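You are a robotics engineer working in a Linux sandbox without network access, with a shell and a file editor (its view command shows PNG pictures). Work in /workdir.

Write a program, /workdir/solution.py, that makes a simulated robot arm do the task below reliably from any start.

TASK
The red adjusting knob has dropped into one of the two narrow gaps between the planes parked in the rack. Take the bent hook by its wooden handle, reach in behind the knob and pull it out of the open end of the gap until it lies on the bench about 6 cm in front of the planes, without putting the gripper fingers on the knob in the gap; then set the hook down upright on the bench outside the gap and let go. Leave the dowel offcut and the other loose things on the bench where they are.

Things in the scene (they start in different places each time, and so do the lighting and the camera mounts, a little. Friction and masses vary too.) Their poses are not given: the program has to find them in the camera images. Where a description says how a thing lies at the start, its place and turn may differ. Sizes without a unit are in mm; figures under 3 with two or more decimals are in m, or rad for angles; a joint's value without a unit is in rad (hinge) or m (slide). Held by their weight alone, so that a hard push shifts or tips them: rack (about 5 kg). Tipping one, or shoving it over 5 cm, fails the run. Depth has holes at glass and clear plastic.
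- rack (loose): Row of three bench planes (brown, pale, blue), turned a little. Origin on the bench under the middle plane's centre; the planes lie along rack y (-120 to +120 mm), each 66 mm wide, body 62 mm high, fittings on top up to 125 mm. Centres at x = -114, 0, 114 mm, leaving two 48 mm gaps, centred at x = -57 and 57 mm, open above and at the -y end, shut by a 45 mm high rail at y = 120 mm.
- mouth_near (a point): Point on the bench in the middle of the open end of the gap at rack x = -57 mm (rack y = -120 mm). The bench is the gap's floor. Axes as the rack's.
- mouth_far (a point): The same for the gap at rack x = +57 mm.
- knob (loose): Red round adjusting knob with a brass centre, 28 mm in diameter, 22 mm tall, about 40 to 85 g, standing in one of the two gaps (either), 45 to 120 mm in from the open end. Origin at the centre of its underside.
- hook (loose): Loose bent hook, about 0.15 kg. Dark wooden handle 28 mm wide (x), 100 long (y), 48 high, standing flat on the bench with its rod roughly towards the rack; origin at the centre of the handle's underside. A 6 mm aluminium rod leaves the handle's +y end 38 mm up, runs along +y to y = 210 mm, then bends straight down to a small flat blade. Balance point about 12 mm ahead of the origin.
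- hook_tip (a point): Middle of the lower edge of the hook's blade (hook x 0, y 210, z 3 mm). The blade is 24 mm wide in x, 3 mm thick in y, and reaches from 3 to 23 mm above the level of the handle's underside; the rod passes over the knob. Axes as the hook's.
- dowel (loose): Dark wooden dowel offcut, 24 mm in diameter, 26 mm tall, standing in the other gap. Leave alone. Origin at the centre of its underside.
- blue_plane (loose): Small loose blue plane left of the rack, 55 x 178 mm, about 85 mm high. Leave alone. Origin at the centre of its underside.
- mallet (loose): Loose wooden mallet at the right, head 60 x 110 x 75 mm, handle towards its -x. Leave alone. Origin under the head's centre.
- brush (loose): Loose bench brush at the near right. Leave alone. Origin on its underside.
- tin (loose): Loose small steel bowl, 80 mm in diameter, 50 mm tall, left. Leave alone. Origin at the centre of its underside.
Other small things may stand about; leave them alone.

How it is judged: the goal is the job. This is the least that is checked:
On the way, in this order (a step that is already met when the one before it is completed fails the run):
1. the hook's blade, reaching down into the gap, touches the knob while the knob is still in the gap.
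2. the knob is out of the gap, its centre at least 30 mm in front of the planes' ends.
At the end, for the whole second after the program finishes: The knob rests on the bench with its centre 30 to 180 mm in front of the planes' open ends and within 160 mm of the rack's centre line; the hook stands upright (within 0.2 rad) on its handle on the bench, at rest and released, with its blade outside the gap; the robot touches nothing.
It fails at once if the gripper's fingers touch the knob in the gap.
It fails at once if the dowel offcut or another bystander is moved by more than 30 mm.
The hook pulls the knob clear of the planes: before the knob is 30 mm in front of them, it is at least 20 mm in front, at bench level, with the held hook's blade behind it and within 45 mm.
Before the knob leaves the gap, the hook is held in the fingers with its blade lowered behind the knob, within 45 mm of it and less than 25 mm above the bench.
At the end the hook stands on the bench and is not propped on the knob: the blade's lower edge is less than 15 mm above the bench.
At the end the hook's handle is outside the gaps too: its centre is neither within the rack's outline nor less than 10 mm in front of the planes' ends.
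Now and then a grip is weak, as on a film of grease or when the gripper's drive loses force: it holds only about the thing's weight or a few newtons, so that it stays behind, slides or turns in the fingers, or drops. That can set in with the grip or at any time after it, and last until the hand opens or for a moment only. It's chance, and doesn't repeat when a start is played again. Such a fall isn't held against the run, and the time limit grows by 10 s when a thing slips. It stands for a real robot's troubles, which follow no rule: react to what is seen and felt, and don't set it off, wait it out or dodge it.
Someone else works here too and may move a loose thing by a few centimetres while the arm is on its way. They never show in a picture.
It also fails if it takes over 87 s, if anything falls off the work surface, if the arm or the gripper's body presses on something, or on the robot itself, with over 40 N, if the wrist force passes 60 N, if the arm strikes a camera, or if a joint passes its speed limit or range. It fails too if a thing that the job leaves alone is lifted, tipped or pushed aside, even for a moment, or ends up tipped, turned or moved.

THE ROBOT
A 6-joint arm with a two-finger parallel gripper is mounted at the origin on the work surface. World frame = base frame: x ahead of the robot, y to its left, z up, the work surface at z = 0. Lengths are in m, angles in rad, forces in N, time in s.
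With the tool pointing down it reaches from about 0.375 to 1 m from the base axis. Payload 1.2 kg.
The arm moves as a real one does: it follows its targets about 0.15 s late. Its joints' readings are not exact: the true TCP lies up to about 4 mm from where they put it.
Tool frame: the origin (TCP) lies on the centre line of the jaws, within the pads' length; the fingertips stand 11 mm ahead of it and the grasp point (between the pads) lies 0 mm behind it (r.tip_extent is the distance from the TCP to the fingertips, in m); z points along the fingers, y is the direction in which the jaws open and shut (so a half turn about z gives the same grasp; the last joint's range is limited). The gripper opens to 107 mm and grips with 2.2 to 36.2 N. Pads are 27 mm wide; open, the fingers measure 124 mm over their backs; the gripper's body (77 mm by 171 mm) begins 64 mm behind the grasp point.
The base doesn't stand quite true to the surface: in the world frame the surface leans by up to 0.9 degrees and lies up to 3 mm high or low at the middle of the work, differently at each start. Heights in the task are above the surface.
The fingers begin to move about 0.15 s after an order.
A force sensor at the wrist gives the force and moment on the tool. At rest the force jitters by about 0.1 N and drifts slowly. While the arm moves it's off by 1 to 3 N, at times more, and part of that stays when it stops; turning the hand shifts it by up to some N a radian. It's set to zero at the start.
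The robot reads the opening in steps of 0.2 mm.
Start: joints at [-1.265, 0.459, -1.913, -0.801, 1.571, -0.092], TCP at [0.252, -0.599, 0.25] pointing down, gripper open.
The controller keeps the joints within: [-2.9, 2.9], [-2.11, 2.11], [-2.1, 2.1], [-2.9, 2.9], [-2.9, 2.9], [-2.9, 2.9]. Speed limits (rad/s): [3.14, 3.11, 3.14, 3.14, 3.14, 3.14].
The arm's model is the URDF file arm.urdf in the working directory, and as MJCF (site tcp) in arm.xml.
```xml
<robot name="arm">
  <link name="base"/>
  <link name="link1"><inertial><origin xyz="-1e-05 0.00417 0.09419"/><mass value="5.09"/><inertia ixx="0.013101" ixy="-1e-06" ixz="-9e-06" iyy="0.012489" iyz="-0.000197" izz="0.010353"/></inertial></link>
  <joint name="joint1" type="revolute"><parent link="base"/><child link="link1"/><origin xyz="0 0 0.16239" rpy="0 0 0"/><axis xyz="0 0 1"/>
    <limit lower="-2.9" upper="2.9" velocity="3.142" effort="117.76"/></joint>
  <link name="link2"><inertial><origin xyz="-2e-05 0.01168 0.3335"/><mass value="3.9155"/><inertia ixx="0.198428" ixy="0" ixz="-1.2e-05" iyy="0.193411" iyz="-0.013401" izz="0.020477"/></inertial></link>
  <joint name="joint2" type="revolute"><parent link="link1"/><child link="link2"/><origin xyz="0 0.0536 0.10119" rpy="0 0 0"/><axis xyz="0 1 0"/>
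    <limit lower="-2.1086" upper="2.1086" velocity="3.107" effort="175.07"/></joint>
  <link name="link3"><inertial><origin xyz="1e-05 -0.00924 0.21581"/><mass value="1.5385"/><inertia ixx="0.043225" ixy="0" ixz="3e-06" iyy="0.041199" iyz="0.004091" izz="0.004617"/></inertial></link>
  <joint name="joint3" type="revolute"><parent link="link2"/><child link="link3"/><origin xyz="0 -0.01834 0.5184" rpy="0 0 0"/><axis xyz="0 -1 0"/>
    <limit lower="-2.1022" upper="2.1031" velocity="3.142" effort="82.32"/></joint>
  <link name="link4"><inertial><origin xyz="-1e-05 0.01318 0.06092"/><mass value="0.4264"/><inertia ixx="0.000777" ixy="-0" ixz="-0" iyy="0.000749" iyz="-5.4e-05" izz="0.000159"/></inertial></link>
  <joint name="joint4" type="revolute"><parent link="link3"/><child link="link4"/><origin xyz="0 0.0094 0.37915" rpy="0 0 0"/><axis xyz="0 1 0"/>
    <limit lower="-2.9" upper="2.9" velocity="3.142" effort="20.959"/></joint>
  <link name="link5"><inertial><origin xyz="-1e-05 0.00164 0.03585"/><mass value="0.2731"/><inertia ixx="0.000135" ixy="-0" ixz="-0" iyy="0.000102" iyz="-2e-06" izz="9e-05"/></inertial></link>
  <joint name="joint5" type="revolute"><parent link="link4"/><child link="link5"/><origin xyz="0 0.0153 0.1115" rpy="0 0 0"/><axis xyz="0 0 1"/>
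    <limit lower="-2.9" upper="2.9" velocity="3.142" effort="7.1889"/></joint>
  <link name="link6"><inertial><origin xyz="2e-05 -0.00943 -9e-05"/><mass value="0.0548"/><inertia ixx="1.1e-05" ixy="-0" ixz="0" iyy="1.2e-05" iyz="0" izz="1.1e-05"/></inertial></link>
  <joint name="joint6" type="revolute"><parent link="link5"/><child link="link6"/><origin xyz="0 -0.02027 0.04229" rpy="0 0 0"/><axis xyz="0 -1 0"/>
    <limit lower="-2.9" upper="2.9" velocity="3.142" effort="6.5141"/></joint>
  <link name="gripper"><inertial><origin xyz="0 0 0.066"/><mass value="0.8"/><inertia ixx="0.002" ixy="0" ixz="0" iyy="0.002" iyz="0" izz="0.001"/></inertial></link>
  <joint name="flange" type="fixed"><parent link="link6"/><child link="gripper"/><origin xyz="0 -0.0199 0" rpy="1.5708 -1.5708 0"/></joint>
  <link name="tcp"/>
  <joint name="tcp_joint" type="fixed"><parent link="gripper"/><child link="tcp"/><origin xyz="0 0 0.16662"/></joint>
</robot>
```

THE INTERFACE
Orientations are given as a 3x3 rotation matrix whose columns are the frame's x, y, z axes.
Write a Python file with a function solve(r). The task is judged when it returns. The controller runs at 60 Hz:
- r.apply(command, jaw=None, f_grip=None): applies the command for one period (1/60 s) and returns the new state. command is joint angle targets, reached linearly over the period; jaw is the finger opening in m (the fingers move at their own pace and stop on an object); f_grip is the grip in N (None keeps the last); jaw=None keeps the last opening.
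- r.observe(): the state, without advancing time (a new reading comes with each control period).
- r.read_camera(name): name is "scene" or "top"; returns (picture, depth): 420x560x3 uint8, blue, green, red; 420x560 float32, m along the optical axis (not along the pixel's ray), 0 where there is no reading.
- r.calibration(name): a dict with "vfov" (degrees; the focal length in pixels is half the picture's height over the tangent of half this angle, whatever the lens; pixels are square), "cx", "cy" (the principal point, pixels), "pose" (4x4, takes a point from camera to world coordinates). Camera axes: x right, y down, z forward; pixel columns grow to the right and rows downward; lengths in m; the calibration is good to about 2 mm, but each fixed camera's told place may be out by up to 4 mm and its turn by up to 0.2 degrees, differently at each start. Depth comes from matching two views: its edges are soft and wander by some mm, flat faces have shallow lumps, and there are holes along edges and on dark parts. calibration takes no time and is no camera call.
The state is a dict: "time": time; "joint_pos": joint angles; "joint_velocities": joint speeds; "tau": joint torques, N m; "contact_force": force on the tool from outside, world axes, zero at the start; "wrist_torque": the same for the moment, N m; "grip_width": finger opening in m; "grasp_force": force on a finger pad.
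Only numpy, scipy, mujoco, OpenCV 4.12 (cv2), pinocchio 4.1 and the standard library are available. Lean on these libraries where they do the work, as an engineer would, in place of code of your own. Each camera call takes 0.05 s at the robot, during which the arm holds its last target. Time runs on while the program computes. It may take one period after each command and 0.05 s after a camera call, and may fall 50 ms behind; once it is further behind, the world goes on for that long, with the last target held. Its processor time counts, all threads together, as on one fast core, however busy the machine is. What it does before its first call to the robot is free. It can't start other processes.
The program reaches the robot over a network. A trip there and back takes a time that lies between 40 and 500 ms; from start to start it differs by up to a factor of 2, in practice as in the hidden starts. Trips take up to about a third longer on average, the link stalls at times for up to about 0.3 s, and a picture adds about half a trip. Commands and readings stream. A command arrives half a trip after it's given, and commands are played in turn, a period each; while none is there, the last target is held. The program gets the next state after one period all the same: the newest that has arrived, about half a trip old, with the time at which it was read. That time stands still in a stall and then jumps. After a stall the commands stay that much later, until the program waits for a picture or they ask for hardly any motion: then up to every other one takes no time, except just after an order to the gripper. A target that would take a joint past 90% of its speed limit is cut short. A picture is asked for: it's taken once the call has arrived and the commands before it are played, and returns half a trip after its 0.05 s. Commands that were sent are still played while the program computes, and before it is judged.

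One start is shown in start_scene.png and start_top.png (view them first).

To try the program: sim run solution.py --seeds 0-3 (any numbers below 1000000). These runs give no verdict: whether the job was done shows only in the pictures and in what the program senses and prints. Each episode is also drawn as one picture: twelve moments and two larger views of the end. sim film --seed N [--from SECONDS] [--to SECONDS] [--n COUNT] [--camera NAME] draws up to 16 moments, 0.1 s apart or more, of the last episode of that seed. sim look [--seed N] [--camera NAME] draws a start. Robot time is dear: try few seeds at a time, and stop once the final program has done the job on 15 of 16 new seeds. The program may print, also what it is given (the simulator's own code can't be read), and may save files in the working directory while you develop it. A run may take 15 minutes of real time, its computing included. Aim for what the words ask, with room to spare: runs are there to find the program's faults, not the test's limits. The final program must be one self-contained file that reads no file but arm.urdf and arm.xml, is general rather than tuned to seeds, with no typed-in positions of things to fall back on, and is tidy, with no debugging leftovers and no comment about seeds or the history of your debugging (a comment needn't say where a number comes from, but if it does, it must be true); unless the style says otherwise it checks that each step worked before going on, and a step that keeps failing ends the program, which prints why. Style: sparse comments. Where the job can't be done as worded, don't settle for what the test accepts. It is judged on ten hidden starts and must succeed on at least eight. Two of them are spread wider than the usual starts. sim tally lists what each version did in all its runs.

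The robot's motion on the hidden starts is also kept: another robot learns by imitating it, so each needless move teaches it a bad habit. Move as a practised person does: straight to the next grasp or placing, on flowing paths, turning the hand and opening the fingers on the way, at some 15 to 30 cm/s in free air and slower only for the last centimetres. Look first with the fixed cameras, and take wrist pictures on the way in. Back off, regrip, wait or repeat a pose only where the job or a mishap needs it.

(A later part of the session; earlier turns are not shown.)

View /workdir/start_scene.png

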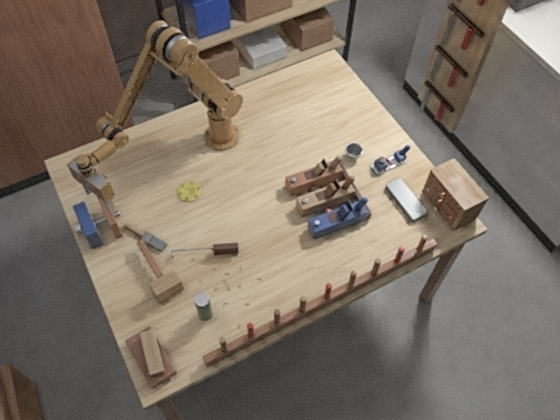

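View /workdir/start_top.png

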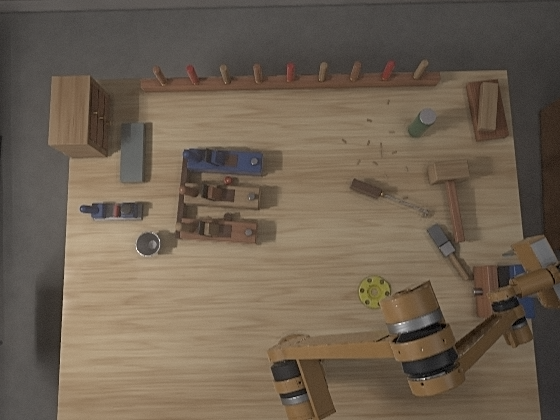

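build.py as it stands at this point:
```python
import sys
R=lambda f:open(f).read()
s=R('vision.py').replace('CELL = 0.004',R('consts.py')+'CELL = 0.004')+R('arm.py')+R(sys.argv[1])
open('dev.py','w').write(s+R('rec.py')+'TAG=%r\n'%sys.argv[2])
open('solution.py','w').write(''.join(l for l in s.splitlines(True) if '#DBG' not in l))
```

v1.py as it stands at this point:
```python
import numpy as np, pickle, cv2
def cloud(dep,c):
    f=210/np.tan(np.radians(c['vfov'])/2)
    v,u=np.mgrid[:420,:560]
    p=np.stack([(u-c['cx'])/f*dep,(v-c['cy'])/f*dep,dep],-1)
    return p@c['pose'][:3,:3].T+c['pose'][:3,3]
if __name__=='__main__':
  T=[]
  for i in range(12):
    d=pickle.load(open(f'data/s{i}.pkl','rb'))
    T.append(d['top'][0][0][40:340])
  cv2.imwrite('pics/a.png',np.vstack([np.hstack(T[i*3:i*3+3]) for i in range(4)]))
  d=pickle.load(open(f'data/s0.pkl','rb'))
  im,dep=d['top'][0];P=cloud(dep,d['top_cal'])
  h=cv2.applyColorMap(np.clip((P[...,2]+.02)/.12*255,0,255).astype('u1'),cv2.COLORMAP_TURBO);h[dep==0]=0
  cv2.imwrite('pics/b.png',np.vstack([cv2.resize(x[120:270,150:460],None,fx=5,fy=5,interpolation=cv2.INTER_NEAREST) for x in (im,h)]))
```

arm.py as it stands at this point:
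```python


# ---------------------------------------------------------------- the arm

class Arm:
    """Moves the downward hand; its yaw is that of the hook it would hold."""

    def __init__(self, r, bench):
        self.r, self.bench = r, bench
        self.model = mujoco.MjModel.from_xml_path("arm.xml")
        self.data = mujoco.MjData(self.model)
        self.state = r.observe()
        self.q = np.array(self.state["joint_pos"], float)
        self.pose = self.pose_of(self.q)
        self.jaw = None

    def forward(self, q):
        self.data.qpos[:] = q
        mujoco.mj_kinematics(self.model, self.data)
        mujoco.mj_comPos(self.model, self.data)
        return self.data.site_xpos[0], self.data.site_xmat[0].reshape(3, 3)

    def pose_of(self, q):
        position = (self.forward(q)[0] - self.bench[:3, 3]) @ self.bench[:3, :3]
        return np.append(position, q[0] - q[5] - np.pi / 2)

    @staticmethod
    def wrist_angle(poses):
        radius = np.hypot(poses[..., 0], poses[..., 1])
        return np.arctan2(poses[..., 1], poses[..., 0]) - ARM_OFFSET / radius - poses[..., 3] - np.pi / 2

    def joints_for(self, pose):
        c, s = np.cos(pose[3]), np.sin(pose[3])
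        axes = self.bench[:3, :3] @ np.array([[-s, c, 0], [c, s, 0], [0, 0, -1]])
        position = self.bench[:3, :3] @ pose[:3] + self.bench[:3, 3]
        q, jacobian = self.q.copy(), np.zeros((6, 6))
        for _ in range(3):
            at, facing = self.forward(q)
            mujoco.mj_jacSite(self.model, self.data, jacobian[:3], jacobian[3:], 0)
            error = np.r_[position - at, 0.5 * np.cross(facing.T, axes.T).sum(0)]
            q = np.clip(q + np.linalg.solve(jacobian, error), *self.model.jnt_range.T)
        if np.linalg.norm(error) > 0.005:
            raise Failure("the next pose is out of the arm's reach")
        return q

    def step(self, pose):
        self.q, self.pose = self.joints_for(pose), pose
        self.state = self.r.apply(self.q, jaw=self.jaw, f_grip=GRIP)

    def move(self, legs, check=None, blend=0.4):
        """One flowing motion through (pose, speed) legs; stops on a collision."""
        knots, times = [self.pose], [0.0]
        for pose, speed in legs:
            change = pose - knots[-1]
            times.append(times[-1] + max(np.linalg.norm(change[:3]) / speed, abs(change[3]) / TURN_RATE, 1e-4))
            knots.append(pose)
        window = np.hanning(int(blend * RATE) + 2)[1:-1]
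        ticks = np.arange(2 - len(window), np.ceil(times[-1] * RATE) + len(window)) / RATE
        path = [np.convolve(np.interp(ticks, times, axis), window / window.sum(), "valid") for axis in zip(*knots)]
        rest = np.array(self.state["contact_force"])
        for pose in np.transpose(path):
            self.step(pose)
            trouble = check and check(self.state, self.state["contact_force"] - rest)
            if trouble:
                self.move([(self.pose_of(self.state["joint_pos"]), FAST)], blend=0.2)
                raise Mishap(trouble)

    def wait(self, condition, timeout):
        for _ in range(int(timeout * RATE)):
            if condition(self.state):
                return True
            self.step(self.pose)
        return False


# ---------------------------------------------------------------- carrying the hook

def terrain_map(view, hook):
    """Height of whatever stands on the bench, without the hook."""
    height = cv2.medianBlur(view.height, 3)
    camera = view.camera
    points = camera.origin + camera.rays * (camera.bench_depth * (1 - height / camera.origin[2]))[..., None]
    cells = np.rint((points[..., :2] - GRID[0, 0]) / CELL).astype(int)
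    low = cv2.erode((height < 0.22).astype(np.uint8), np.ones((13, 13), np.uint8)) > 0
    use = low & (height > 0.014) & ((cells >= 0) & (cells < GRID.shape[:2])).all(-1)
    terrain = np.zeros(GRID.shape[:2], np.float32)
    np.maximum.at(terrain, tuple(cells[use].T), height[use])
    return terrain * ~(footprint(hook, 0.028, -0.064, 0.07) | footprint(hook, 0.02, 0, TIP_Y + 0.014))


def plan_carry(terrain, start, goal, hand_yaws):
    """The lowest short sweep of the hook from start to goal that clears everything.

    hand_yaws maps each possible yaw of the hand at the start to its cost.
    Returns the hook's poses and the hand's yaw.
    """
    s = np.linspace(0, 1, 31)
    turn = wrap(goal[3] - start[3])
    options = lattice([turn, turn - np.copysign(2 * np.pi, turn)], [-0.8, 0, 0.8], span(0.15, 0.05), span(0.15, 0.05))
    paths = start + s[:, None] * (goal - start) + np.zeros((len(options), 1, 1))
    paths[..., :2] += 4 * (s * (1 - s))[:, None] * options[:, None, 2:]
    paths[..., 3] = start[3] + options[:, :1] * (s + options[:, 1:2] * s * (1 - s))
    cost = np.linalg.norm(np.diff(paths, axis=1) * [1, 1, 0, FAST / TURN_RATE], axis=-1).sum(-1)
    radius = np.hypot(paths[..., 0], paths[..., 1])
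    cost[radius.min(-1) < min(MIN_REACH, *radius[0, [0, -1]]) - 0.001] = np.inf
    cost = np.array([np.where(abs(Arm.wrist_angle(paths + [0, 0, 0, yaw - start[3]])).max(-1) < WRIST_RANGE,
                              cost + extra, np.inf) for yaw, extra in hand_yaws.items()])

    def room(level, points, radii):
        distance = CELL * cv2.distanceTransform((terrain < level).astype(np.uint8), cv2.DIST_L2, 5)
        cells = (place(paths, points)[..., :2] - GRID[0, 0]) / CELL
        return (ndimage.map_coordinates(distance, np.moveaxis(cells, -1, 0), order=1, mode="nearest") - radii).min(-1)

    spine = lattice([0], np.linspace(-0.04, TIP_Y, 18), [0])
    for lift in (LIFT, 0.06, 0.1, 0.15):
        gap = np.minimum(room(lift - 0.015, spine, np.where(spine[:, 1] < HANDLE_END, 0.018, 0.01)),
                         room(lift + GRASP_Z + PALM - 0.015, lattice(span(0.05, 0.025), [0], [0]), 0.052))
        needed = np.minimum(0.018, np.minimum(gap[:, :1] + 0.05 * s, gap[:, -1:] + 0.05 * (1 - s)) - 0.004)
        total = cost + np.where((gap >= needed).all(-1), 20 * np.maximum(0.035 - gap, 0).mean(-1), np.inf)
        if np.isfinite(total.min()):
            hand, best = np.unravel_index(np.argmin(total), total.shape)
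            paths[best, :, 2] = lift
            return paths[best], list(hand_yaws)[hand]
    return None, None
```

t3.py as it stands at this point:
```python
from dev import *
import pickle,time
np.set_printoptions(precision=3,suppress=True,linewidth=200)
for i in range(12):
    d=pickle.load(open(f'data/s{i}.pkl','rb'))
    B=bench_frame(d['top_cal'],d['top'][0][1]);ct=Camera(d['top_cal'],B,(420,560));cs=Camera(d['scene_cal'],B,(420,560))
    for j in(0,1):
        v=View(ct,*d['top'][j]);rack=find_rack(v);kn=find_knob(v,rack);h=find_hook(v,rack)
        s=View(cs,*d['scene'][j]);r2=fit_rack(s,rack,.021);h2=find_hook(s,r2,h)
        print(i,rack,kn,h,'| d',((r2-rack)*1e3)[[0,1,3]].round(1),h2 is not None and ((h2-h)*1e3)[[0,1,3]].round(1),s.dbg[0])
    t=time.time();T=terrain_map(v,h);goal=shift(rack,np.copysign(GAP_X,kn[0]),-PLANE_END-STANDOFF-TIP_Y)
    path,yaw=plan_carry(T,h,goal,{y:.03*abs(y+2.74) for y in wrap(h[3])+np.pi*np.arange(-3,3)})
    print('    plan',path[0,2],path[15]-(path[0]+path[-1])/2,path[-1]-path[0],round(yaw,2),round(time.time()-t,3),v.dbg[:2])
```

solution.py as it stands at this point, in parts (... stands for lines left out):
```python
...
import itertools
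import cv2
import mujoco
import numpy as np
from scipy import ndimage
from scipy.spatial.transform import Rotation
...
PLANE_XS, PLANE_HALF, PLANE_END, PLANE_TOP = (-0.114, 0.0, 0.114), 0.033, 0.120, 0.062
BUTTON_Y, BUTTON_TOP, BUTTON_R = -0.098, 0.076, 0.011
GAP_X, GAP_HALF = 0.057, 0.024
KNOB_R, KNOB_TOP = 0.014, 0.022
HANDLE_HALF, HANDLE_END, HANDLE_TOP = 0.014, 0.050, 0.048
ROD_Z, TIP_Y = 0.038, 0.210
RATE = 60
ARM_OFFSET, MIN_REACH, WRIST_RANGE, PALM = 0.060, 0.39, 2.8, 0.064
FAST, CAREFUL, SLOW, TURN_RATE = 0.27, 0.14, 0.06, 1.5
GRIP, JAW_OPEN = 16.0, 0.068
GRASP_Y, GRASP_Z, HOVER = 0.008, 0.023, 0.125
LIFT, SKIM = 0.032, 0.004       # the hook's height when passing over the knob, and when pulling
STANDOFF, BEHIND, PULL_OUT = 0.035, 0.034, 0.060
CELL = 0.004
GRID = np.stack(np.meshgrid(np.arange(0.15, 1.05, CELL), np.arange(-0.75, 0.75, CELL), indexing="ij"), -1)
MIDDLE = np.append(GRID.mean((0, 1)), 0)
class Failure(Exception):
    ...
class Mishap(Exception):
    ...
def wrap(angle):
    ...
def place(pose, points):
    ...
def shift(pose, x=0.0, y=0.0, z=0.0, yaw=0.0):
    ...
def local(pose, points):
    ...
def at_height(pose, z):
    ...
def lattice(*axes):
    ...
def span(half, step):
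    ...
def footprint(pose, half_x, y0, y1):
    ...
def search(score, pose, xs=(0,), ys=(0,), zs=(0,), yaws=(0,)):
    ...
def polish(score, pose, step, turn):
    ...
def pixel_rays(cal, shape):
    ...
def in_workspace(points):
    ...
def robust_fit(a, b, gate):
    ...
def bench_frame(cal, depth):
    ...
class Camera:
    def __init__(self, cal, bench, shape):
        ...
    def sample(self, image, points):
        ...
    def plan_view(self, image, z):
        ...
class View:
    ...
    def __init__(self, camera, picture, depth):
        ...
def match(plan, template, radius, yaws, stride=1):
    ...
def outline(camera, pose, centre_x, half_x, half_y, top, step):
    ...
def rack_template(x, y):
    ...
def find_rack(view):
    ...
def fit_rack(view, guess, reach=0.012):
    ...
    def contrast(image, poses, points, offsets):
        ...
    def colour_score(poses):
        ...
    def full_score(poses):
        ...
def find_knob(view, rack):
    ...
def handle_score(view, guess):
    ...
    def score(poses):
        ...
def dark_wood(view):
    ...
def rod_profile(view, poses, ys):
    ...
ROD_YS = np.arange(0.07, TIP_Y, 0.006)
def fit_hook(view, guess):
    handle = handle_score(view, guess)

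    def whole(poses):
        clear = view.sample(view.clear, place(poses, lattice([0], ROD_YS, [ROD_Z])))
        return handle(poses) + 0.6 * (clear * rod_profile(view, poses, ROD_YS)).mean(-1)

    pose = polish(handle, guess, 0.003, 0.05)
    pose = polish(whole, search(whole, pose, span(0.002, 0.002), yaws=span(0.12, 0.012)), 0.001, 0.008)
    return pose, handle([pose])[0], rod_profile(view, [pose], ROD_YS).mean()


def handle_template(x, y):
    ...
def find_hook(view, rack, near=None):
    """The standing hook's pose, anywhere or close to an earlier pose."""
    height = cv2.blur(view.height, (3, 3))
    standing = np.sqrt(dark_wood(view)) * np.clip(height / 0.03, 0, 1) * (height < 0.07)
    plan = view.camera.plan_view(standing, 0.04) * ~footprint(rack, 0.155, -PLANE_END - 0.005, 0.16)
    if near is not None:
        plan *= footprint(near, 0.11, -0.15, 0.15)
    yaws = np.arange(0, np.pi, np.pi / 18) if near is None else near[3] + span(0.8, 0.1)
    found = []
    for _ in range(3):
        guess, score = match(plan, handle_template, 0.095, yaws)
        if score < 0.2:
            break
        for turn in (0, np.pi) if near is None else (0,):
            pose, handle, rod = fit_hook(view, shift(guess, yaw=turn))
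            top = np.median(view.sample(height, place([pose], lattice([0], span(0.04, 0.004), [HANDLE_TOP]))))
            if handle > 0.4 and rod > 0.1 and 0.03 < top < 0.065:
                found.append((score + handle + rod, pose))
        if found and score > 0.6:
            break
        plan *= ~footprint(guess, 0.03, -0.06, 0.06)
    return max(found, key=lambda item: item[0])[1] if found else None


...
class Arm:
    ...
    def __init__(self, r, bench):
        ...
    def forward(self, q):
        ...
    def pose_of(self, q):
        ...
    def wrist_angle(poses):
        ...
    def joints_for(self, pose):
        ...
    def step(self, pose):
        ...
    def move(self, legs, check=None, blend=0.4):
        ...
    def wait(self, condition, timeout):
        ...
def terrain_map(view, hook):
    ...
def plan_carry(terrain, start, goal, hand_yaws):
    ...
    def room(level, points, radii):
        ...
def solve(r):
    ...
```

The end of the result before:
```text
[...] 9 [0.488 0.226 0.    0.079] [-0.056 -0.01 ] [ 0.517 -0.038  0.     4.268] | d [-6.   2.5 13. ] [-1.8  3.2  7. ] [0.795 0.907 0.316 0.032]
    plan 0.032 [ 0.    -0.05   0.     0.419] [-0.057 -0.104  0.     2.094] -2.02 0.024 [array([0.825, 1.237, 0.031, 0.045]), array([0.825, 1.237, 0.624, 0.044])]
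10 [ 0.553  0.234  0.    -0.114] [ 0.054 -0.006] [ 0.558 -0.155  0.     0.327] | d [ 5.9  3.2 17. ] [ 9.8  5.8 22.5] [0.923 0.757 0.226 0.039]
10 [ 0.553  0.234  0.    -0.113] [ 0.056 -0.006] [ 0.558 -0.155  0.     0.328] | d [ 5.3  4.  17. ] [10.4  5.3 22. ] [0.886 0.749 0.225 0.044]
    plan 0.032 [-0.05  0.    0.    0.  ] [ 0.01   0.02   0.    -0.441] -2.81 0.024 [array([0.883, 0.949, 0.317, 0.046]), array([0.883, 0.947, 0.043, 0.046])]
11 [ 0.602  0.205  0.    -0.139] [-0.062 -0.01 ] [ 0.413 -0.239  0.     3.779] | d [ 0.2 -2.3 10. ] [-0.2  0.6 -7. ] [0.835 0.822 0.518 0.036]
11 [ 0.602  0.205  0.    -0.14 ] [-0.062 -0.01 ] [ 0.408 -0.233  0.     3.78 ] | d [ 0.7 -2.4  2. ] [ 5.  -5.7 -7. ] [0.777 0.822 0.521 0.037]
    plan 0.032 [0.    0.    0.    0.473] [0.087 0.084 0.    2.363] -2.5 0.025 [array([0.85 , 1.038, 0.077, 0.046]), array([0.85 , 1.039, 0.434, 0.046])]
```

```bash
cd /workdir; sed -i 's/    pose = polish(handle, guess, 0.003, 0.05)/    pose = polish(handle, search(handle, guess, span(0.006, 0.003), span(0.018, 0.003), yaws=span(0.08, 0.08)), 0.002, 0.04)/; s/0.03 < top < 0.065/0.02 < top < 0.065/' vision.py; python3 build.py job0.py p; sim run dev.py --seeds 0-3; sim run dev.py --seeds 8; ls pics
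cat > t4.py <<'E'
from dev import *
import pickle,glob
np.set_printoptions(precision=3,suppress=True,linewidth=200)
def proj(c,p):
    s=(p-c.origin)@c.axes;return s[...,:2]/s[...,2:]*c.focal+c.centre
O=[]
for f in sorted(glob.glob('data/p_*')):
    d=pickle.load(open(f,'rb'));B=bench_frame(d['cal']['top'],d['pics'][0][2][1]);o=[]
    for k in(2,3,4,5):
        n,_,(im,dep)=d['pics'][k];c=Camera(d['cal'][n],B,(420,560))
        u=proj(c,place(d['note']['hook' if k<4 else 'exp'],[(0,.08 if k<4 else .15,.04)]))[0]
        o.append(cv2.resize(cv2.getRectSubPix(im,(130,100),(int(u[0])+.5,int(u[1])+.5)),None,fx=3.5,fy=3.5,interpolation=cv2.INTER_CUBIC))
    O.append(np.hstack(o));print(f)
cv2.imwrite('pics/a.png',np.vstack(O))
class R:
    observe=lambda s:d['log'][0][2]
a=Arm(R(),B)
for q,j,s in d['log'][::8]:print('%.2f'%s['time'],a.pose_of(q),a.pose_of(s['joint_pos']),j,'%.4f %.1f'%(s['grip_width'],s['grasp_force']),s['contact_force'].round(1),s['wrist_torque'].round(2))
E
python3 t4.py
```

View /workdir/pics/a.png

```text
seed 0: stopped at 1.87 s: the program stopped with an error, or used up its computing time (1.87 s, 0.31 s of it while the program computed)
  peaks (forces smoothed over 0.04 s; joint_speed as a share of its limit): {'wrist_N': 0.75, 'joint_speed': 0.13}
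  printed:
    Traceback (most recent call last):
      File "/workdir/dev.py", line 486, in solve
        try: _solve(R)
             ~~~~~~^^^
      File "/workdir/dev.py", line 464, in solve
        arm.jaw=JAW_OPEN;arm.move([(at_height(hand(hook),HOVER),FAST)],blend=.5)
                         ~~~~~~~~^^^^^^^^^^^^^^^^^^^^^^^^^^^^^^^^^^^^^^^^^^^^^^^
      File "/workdir/dev.py", line 388, in move
        self.step(pose)
        ~~~~~~~~~^^^^^^
      File "/workdir/dev.py", line 373, in step
        self.q, self.pose = self.joints_for(pose), pose
                            ~~~~~~~~~~~~~~~^^^^^^
      File "/workdir/dev.py", line 369, in joints_for
        raise Failure("the next pose is out of the arm's reach")
    program.Failure: the next pose is out of the arm's reach
    [ 0.4685 -0.2612  0.      1.6273] [-0.0054  0.0017  0.      0.    ] [[ 0.4685 -0.2612  0.032   1.6273]
     [ 0.5616 -0.2372  0.032   0.3818]
     [ 0.5547 -0.2132  0.032  -0.152 ]] -1.5142634015954641
    rec 264969
seed 1: stopped at 2.11 s: the program stopped with an error, or used up its computing time (2.11 s, 0.3 s of it while the program computed)
  peaks (forces smoothed over 0.04 s; joint_speed as a share of its limit): {'wrist_N': 0.7, 'joint_speed': 0.27}
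  printed:
    Traceback (most recent call last):
      File "/workdir/dev.py", line 486, in solve
        try: _solve(R)
             ~~~~~~^^^
      File "/workdir/dev.py", line 464, in solve
        arm.jaw=JAW_OPEN;arm.move([(at_height(hand(hook),HOVER),FAST)],blend=.5)
                         ~~~~~~~~^^^^^^^^^^^^^^^^^^^^^^^^^^^^^^^^^^^^^^^^^^^^^^^
      File "/workdir/dev.py", line 388, in move
        self.step(pose)
        ~~~~~~~~~^^^^^^
      File "/workdir/dev.py", line 373, in step
        self.q, self.pose = self.joints_for(pose), pose
                            ~~~~~~~~~~~~~~~^^^^^^
      File "/workdir/dev.py", line 369, in joints_for
        raise Failure("the next pose is out of the arm's reach")
    program.Failure: the next pose is out of the arm's reach
    [ 0.4302 -0.2726  0.      5.5171] [ 0.002  -0.0025  0.      0.    ] [[ 0.4302 -0.2726  0.032   5.5171]
     [ 0.482  -0.1591  0.032   5.9686]
     [ 0.5337 -0.0455  0.032   6.4202]] -3.9077243543875255
    rec 268341
seed 2: stopped at 7.15 s: the program stopped with an error, or used up its computing time (7.15 s, 0.29 s of it while the program computed)
  peaks (forces smoothed over 0.04 s; joint_speed as a share of its limit): {'wrist_N': 5.87, 'joint_speed': 0.19}; upsets: ['hook was moved 19 mm at 3.2 s']
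  printed:
    Traceback (most recent call last):
      File "/workdir/dev.py", line 486, in solve
        try: _solve(R)
             ~~~~~~^^^
      File "/workdir/dev.py", line 468, in solve
        arm.move([(hand(path[0]),CAREFUL)]+[(hand(p),FAST) for p in path[1:]]+[(hand(at_height(path[-1],LIFT)),CAREFUL)])
        ~~~~~~~~^^^^^^^^^^^^^^^^^^^^^^^^^^^^^^^^^^^^^^^^^^^^^^^^^^^^^^^^^^^^^^^^^^^^^^^^^^^^^^^^^^^^^^^^^^^^^^^^^^^^^^^^^
      File "/workdir/dev.py", line 388, in move
        self.step(pose)
        ~~~~~~~~~^^^^^^
      File "/workdir/dev.py", line 373, in step
        self.q, self.pose = self.joints_for(pose), pose
                            ~~~~~~~~~~~~~~~^^^^^^
      File "/workdir/dev.py", line 369, in joints_for
        raise Failure("the next pose is out of the arm's reach")
    program.Failure: the next pose is out of the arm's reach
    [ 0.6    -0.2658  0.      0.082 ] [-0.0017  0.0028  0.      0.    ] [[ 0.6    -0.2658  0.032   0.082 ]
     [ 0.572  -0.2051  0.032  -0.0185]
     [ 0.544  -0.1444  0.032  -0.119 ]] -3.0595926535897933
    rec 255230
seed 3: stopped at 1.92 s: the program stopped with an error, or used up its computing time (1.92 s, 0.3 s of it while the program computed)
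  peaks (forces smoothed over 0.04 s; joint_speed as a share of its limit): {'wrist_N': 0.77, 'joint_speed': 0.16}
  printed:
    Traceback (most recent call last):
      File "/workdir/dev.py", line 486, in solve
        try: _solve(R)
             ~~~~~~^^^
      File "/workdir/dev.py", line 464, in solve
        arm.jaw=JAW_OPEN;arm.move([(at_height(hand(hook),HOVER),FAST)],blend=.5)
                         ~~~~~~~~^^^^^^^^^^^^^^^^^^^^^^^^^^^^^^^^^^^^^^^^^^^^^^^
      File "/workdir/dev.py", line 388, in move
        self.step(pose)
        ~~~~~~~~~^^^^^^
      File "/workdir/dev.py", line 373, in step
        self.q, self.pose = self.joints_for(pose), pose
                            ~~~~~~~~~~~~~~~^^^^^^
      File "/workdir/dev.py", line 369, in joints_for
        raise Failure("the next pose is out of the arm's reach")
    program.Failure: the next pose is out of the arm's reach
    [ 0.5053 -0.0755  0.      2.4695] [ 0.0003 -0.002   0.      0.    ] [[ 0.5053 -0.0755  0.032   2.4695]
     [ 0.5274 -0.1751  0.032   0.7555]
     [ 0.5494 -0.1748  0.032   0.021 ]] -0.6721317007977321
    rec 249960
seed 0 drawn, picture: /workdir/pics/film_16_0.png
seed 1 drawn, picture: /workdir/pics/film_16_1.png
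seed 2 drawn, picture: /workdir/pics/film_16_2.png
seed 3 drawn, picture: /workdir/pics/film_16_3.png
4 run
seed 8: stopped at 2.23 s: the program stopped with an error, or used up its computing time (2.23 s, 0.27 s of it while the program computed)
  peaks (forces smoothed over 0.04 s; joint_speed as a share of its limit): {'wrist_N': 0.75, 'joint_speed': 0.11}
  printed:
    Traceback (most recent call last):
      File "/workdir/dev.py", line 486, in solve
        try: _solve(R)
             ~~~~~~^^^
      File "/workdir/dev.py", line 464, in solve
        arm.jaw=JAW_OPEN;arm.move([(at_height(hand(hook),HOVER),FAST)],blend=.5)
                         ~~~~~~~~^^^^^^^^^^^^^^^^^^^^^^^^^^^^^^^^^^^^^^^^^^^^^^^
      File "/workdir/dev.py", line 388, in move
        self.step(pose)
        ~~~~~~~~~^^^^^^
      File "/workdir/dev.py", line 373, in step
        self.q, self.pose = self.joints_for(pose), pose
                            ~~~~~~~~~~~~~~~^^^^^^
      File "/workdir/dev.py", line 369, in joints_for
        raise Failure("the next pose is out of the arm's reach")
    program.Failure: the next pose is out of the arm's reach
    [ 0.5283 -0.002   0.      3.3581] [ 0.0045 -0.0018  0.      0.    ] [[ 0.5283 -0.002   0.032   3.3581]
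     [ 0.5431 -0.1232  0.032   4.8632]
     [ 0.5579 -0.1443  0.032   6.3682]] -2.9250597283903605
    rec 288368
seed 8 drawn, picture: /workdir/pics/film_17_8.png
1 run
a.png
b.png
film_16_0.png
film_16_1.png
film_16_2.png
film_16_3.png
film_17_8.png
Traceback (most recent call last):
  File "/workdir/t4.py", line 10, in <module>
    n,_,(im,dep)=d['pics'][k];c=Camera(d['cal'][n],B,(420,560))
                 ~~~~~~~~~^^^
IndexError: list index out of range
```

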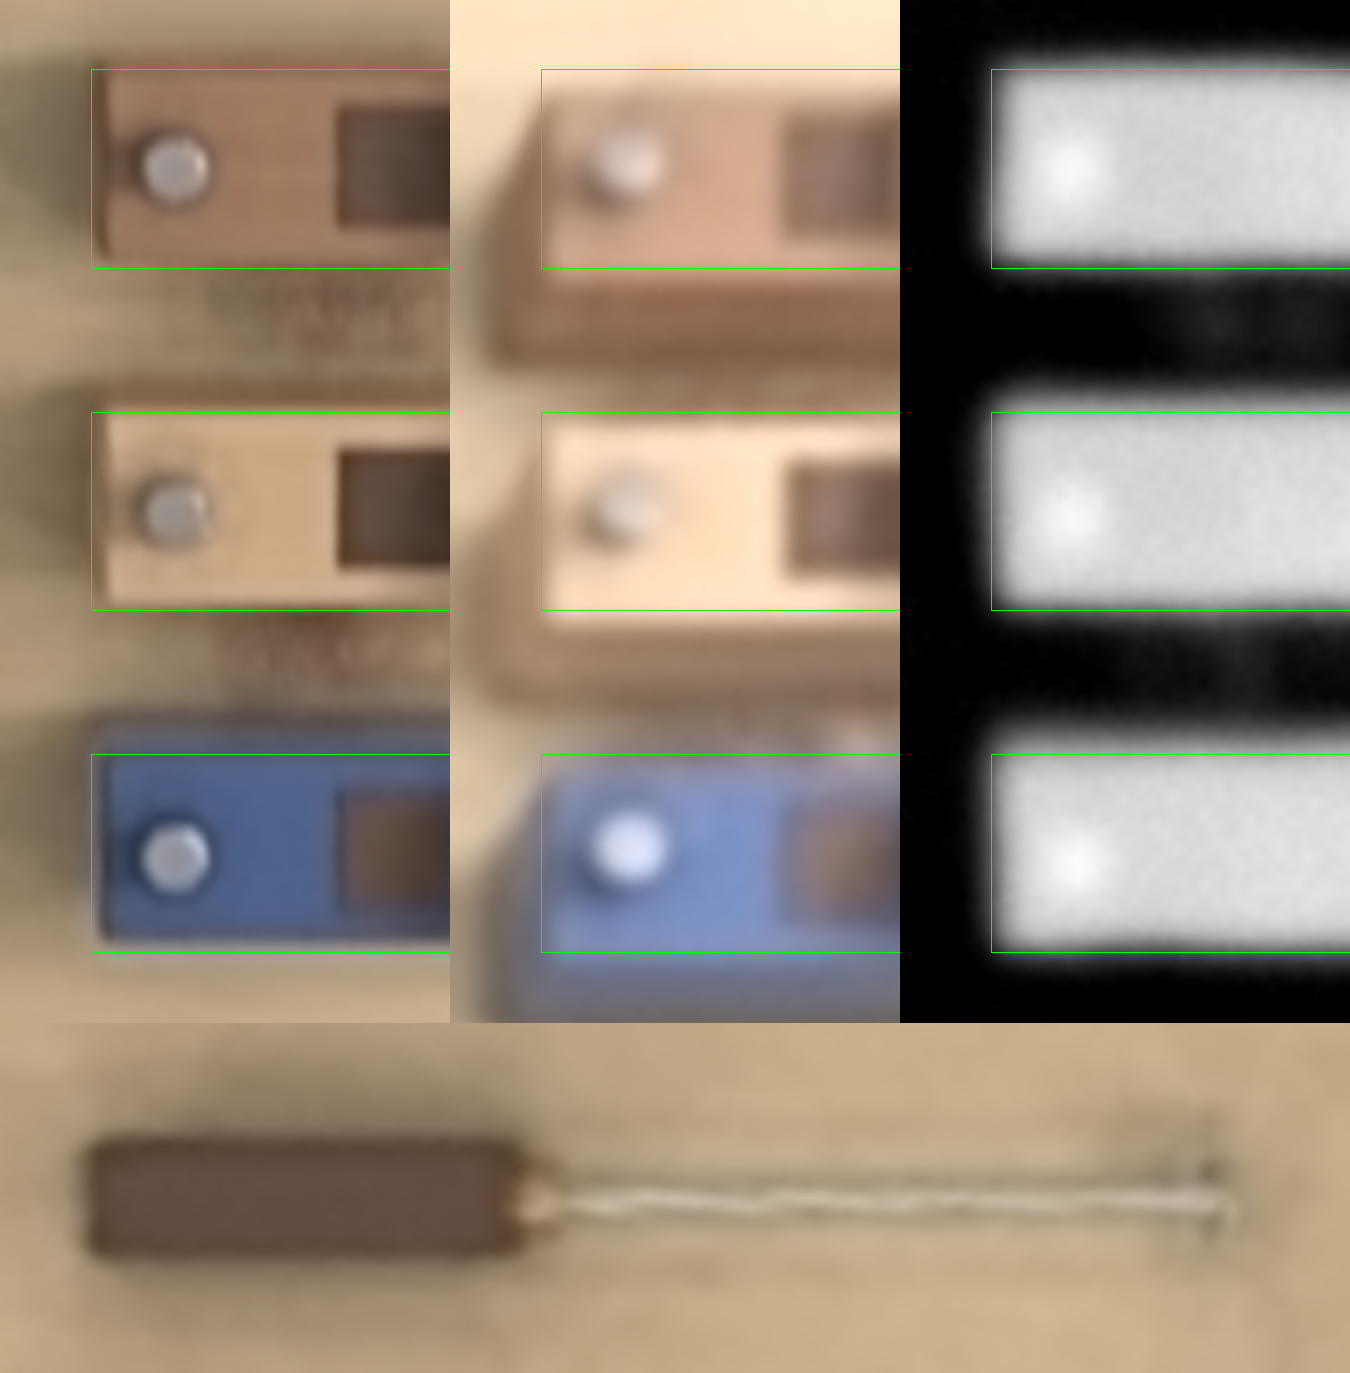

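```bash
cd /workdir; rm data/p_*; python3 - <<'E'
s=open('arm.py').read()
a=s.index('    def joints_for');b=s.index('    def move')
s=s[:a]+'''    @property
    def folded(self):
        return bool(self.q[4] < 0)

    def jacobian(self):
        jacobian = np.zeros((6, 6))
        mujoco.mj_jacSite(self.model, self.data, jacobian[:3], jacobian[3:], 0)
        return jacobian

    def to_world(self, position):
        return self.bench[:3, :3] @ position + self.bench[:3, 3]

    def joints_for(self, pose, q):
        c, s = np.sign(q[4]) * np.array([np.cos(pose[3]), np.sin(pose[3])])
        axes = self.bench[:3, :3] @ np.array([[-s, c, 0], [c, s, 0], [0, 0, -1]])
        for _ in range(40):
            at, facing = self.forward(q)
            error = np.r_[self.to_world(pose[:3]) - at, 0.5 * np.cross(facing.T, axes.T).sum(0)]
            if np.linalg.norm(error) < 1e-5:
                return q
            q = np.clip(q + np.clip(np.linalg.solve(self.jacobian(), error), -0.2, 0.2), -JOINT_RANGE, JOINT_RANGE)
        raise Failure("the next pose is out of the arm's reach")

    def send(self, q):
        self.q, self.pose = q, self.pose_of(q)
        self.state = self.r.apply(q, jaw=self.jaw, f_grip=GRIP)

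    def step(self, pose):
        self.send(self.joints_for(pose, self.q))
        self.pose = pose

    def swing_wrist(self, goal):
        """Travel to goal while the wrist swings over to its other posture."""
        q = np.array([0, 0.9, -1.8, -1.13, np.pi / 2, 0] if self.folded else [0, 1.0, -1.3, 2.41, -np.pi / 2, 0])
        q[5] = self.wrist_angle(goal)
        q[0] = q[5] + goal[3] + np.pi / 2
        # Joint 4 is replaced by the pitch of its link, which joints 1-3 then leave unchanged.
        to_joints = np.eye(6)
        to_joints[3, 1:3] = -1, 1
        first, last = (np.linalg.solve(to_joints, end) for end in (self.q, self.joints_for(goal, q)))
        start, angles, path = self.pose, first.copy(), []
        for s in np.linspace(0, 1, 41):
            position = start[:3] + s * (goal - start)[:3]
            position[2] += max(SWING_Z - (start[2] + goal[2]) / 2, 0) * np.sin(np.pi * s)
            angles[3:] = first[3:] + s * (last - first)[3:]
            for _ in range(3):
                error = self.to_world(position) - self.forward(to_joints @ angles)[0]
                angles[:3] += np.linalg.solve((self.jacobian() @ to_joints)[:3, :3], error)
            excess = max(-JOINT_RANGE[2] - angles[2], 0)
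            path.append(to_joints @ (angles + excess * np.array([0, 0.3, 1, 0, 0, 0])))
        duration = max(np.linalg.norm((goal - start)[:3]) / FAST, 40 * abs(np.diff(path, axis=0)).max() / JOINT_RATE)
        for q in blended(np.linspace(0, duration, 41), path, 0.5):
            self.send(q)
        self.pose = goal

'''+s[b:]
a=s.index('        window = np.hanning');b=s.index('        rest = np')
s=s[:a]+s[b:]
s=s.replace("for pose in np.transpose(path):","for pose in blended(times, knots, blend):")
s=s.replace('''class Arm:
''','''def blended(times, knots, blend):
    """Sample straight legs at the control rate, with ends and corners eased over blend seconds."""
    window = np.hanning(int(blend * RATE) + 2)[1:-1]
    ticks = np.arange(2 - len(window), np.ceil(times[-1] * RATE) + len(window)) / RATE
    return np.transpose([np.convolve(np.interp(ticks, times, axis), window / window.sum(), "valid")
                         for axis in zip(*knots)])


class Arm:
''')
open('arm.py','w').write(s)
E
cat >> consts.py <<'E'
JOINT_RANGE, JOINT_RATE = np.array([2.88, 2.09, 2.085, 2.88, 2.88, 2.88]), 2.0
SWING_Z = 0.25
E
python3 - <<'E'
s=open('/workdir/job0.py').read()
s=s.replace("arm.move([(at_height(hand(hook),HOVER),FAST)],blend=.5)","arm.swing_wrist(at_height(hand(hook),HOVER))")
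open('/workdir/job0.py','w').write(s)
E
python3 build.py job0.py p
cat > fake.py <<'E'
import solution as S,numpy as np,pickle
np.set_printoptions(precision=2,suppress=True,linewidth=200)
class F:
    def __init__(s,i):s.d=pickle.load(open(f'data/s{i}.pkl','rb'));s.s=dict(s.d['s']);s.Q=[]
    def observe(s):return s.s
    def calibration(s,n):return s.d[n+'_cal']
    def read_camera(s,n):return s.d[n][0]
    def apply(s,q,jaw=None,f_grip=None):
        s.Q.append(q);s.s.update(joint_pos=q,grasp_force=16 if jaw==0 else 0,grip_width=max(jaw or 0,.028));return s.s
S.print=lambda *a:0
for i in range(12):
    f=F(i)
    try:S.solve(f)
    except Exception as e:print(repr(e))
    Q=np.array(f.Q);print(i,len(Q)/60,Q.min(0),Q.max(0),abs(np.diff(Q,axis=0)).max(0)*60)
E
python3 fake.py
```

```text
0 6.083333333333333 [-1.27  0.46 -1.91 -0.8  -1.58 -0.7 ] [-0.46  1.1  -1.16  2.46  1.57  1.26] [0.6  0.62 0.71 1.69 1.26 1.69]
1 5.833333333333333 [-1.27  0.46 -1.91 -0.8  -1.57 -0.09] [-0.19  1.02 -1.41  2.38  1.57  1.67] [0.59 0.6  0.67 1.7  1.25 0.7 ]
2 5.4 [-1.27  0.46 -1.91 -0.8  -1.58 -0.09] [-0.36  1.22 -0.94  2.68  1.57  1.33] [0.68 0.79 1.2  1.71 1.25 0.71]
3 6.416666666666667 [-1.27  0.46 -2.05 -0.8  -1.58 -1.19] [-0.27  1.04 -1.29  2.37  1.57  1.15] [0.75 0.69 0.86 1.67 1.32 1.56]
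4 5.766666666666667 [-1.27  0.46 -1.91 -0.8  -1.57 -0.09] [-0.2   1.18 -1.05  2.62  1.57  1.49] [0.8  0.84 1.28 1.73 1.28 1.69]
5 6.033333333333333 [-1.27  0.46 -1.91 -0.8  -1.58 -0.48] [-0.34  1.2  -0.99  2.65  1.57  1.3 ] [0.72 0.8  1.22 1.7  1.27 1.65]
6 6.166666666666667 [-1.27  0.46 -1.91 -0.8  -1.57 -0.61] [-0.32  1.3  -0.72  2.81  1.57  1.18] [0.74 0.93 1.53 1.84 1.24 1.44]
7 6.5 [-1.27  0.46 -2.01 -0.8  -1.59 -1.72] [-0.23  0.98 -1.56  2.28  1.57  0.4 ] [0.62 0.6  0.64 1.68 1.29 1.3 ]
8 6.866666666666666 [-1.27  0.45 -2.05 -0.8  -1.57 -2.  ] [-0.13  1.06 -1.26  2.41  1.57  1.22] [0.79 0.75 1.   1.63 1.28 1.76]
9 6.2 [-1.27  0.45 -2.04 -0.8  -1.56 -2.06] [-0.18  1.03 -1.44  2.39  1.57  0.26] [0.79 0.74 0.95 1.68 1.3  1.71]
10 5.15 [-1.27  0.46 -1.91 -0.8  -1.58 -0.09] [-0.32  1.11 -1.22  2.51  1.57  1.36] [0.72 0.73 1.   1.69 1.28 1.56]
11 6.45 [-1.27  0.46 -1.98 -0.8  -1.57 -1.83] [-0.39  0.98 -1.5   2.29  1.57  0.28] [0.59 0.59 0.62 1.69 1.27 1.38]
```

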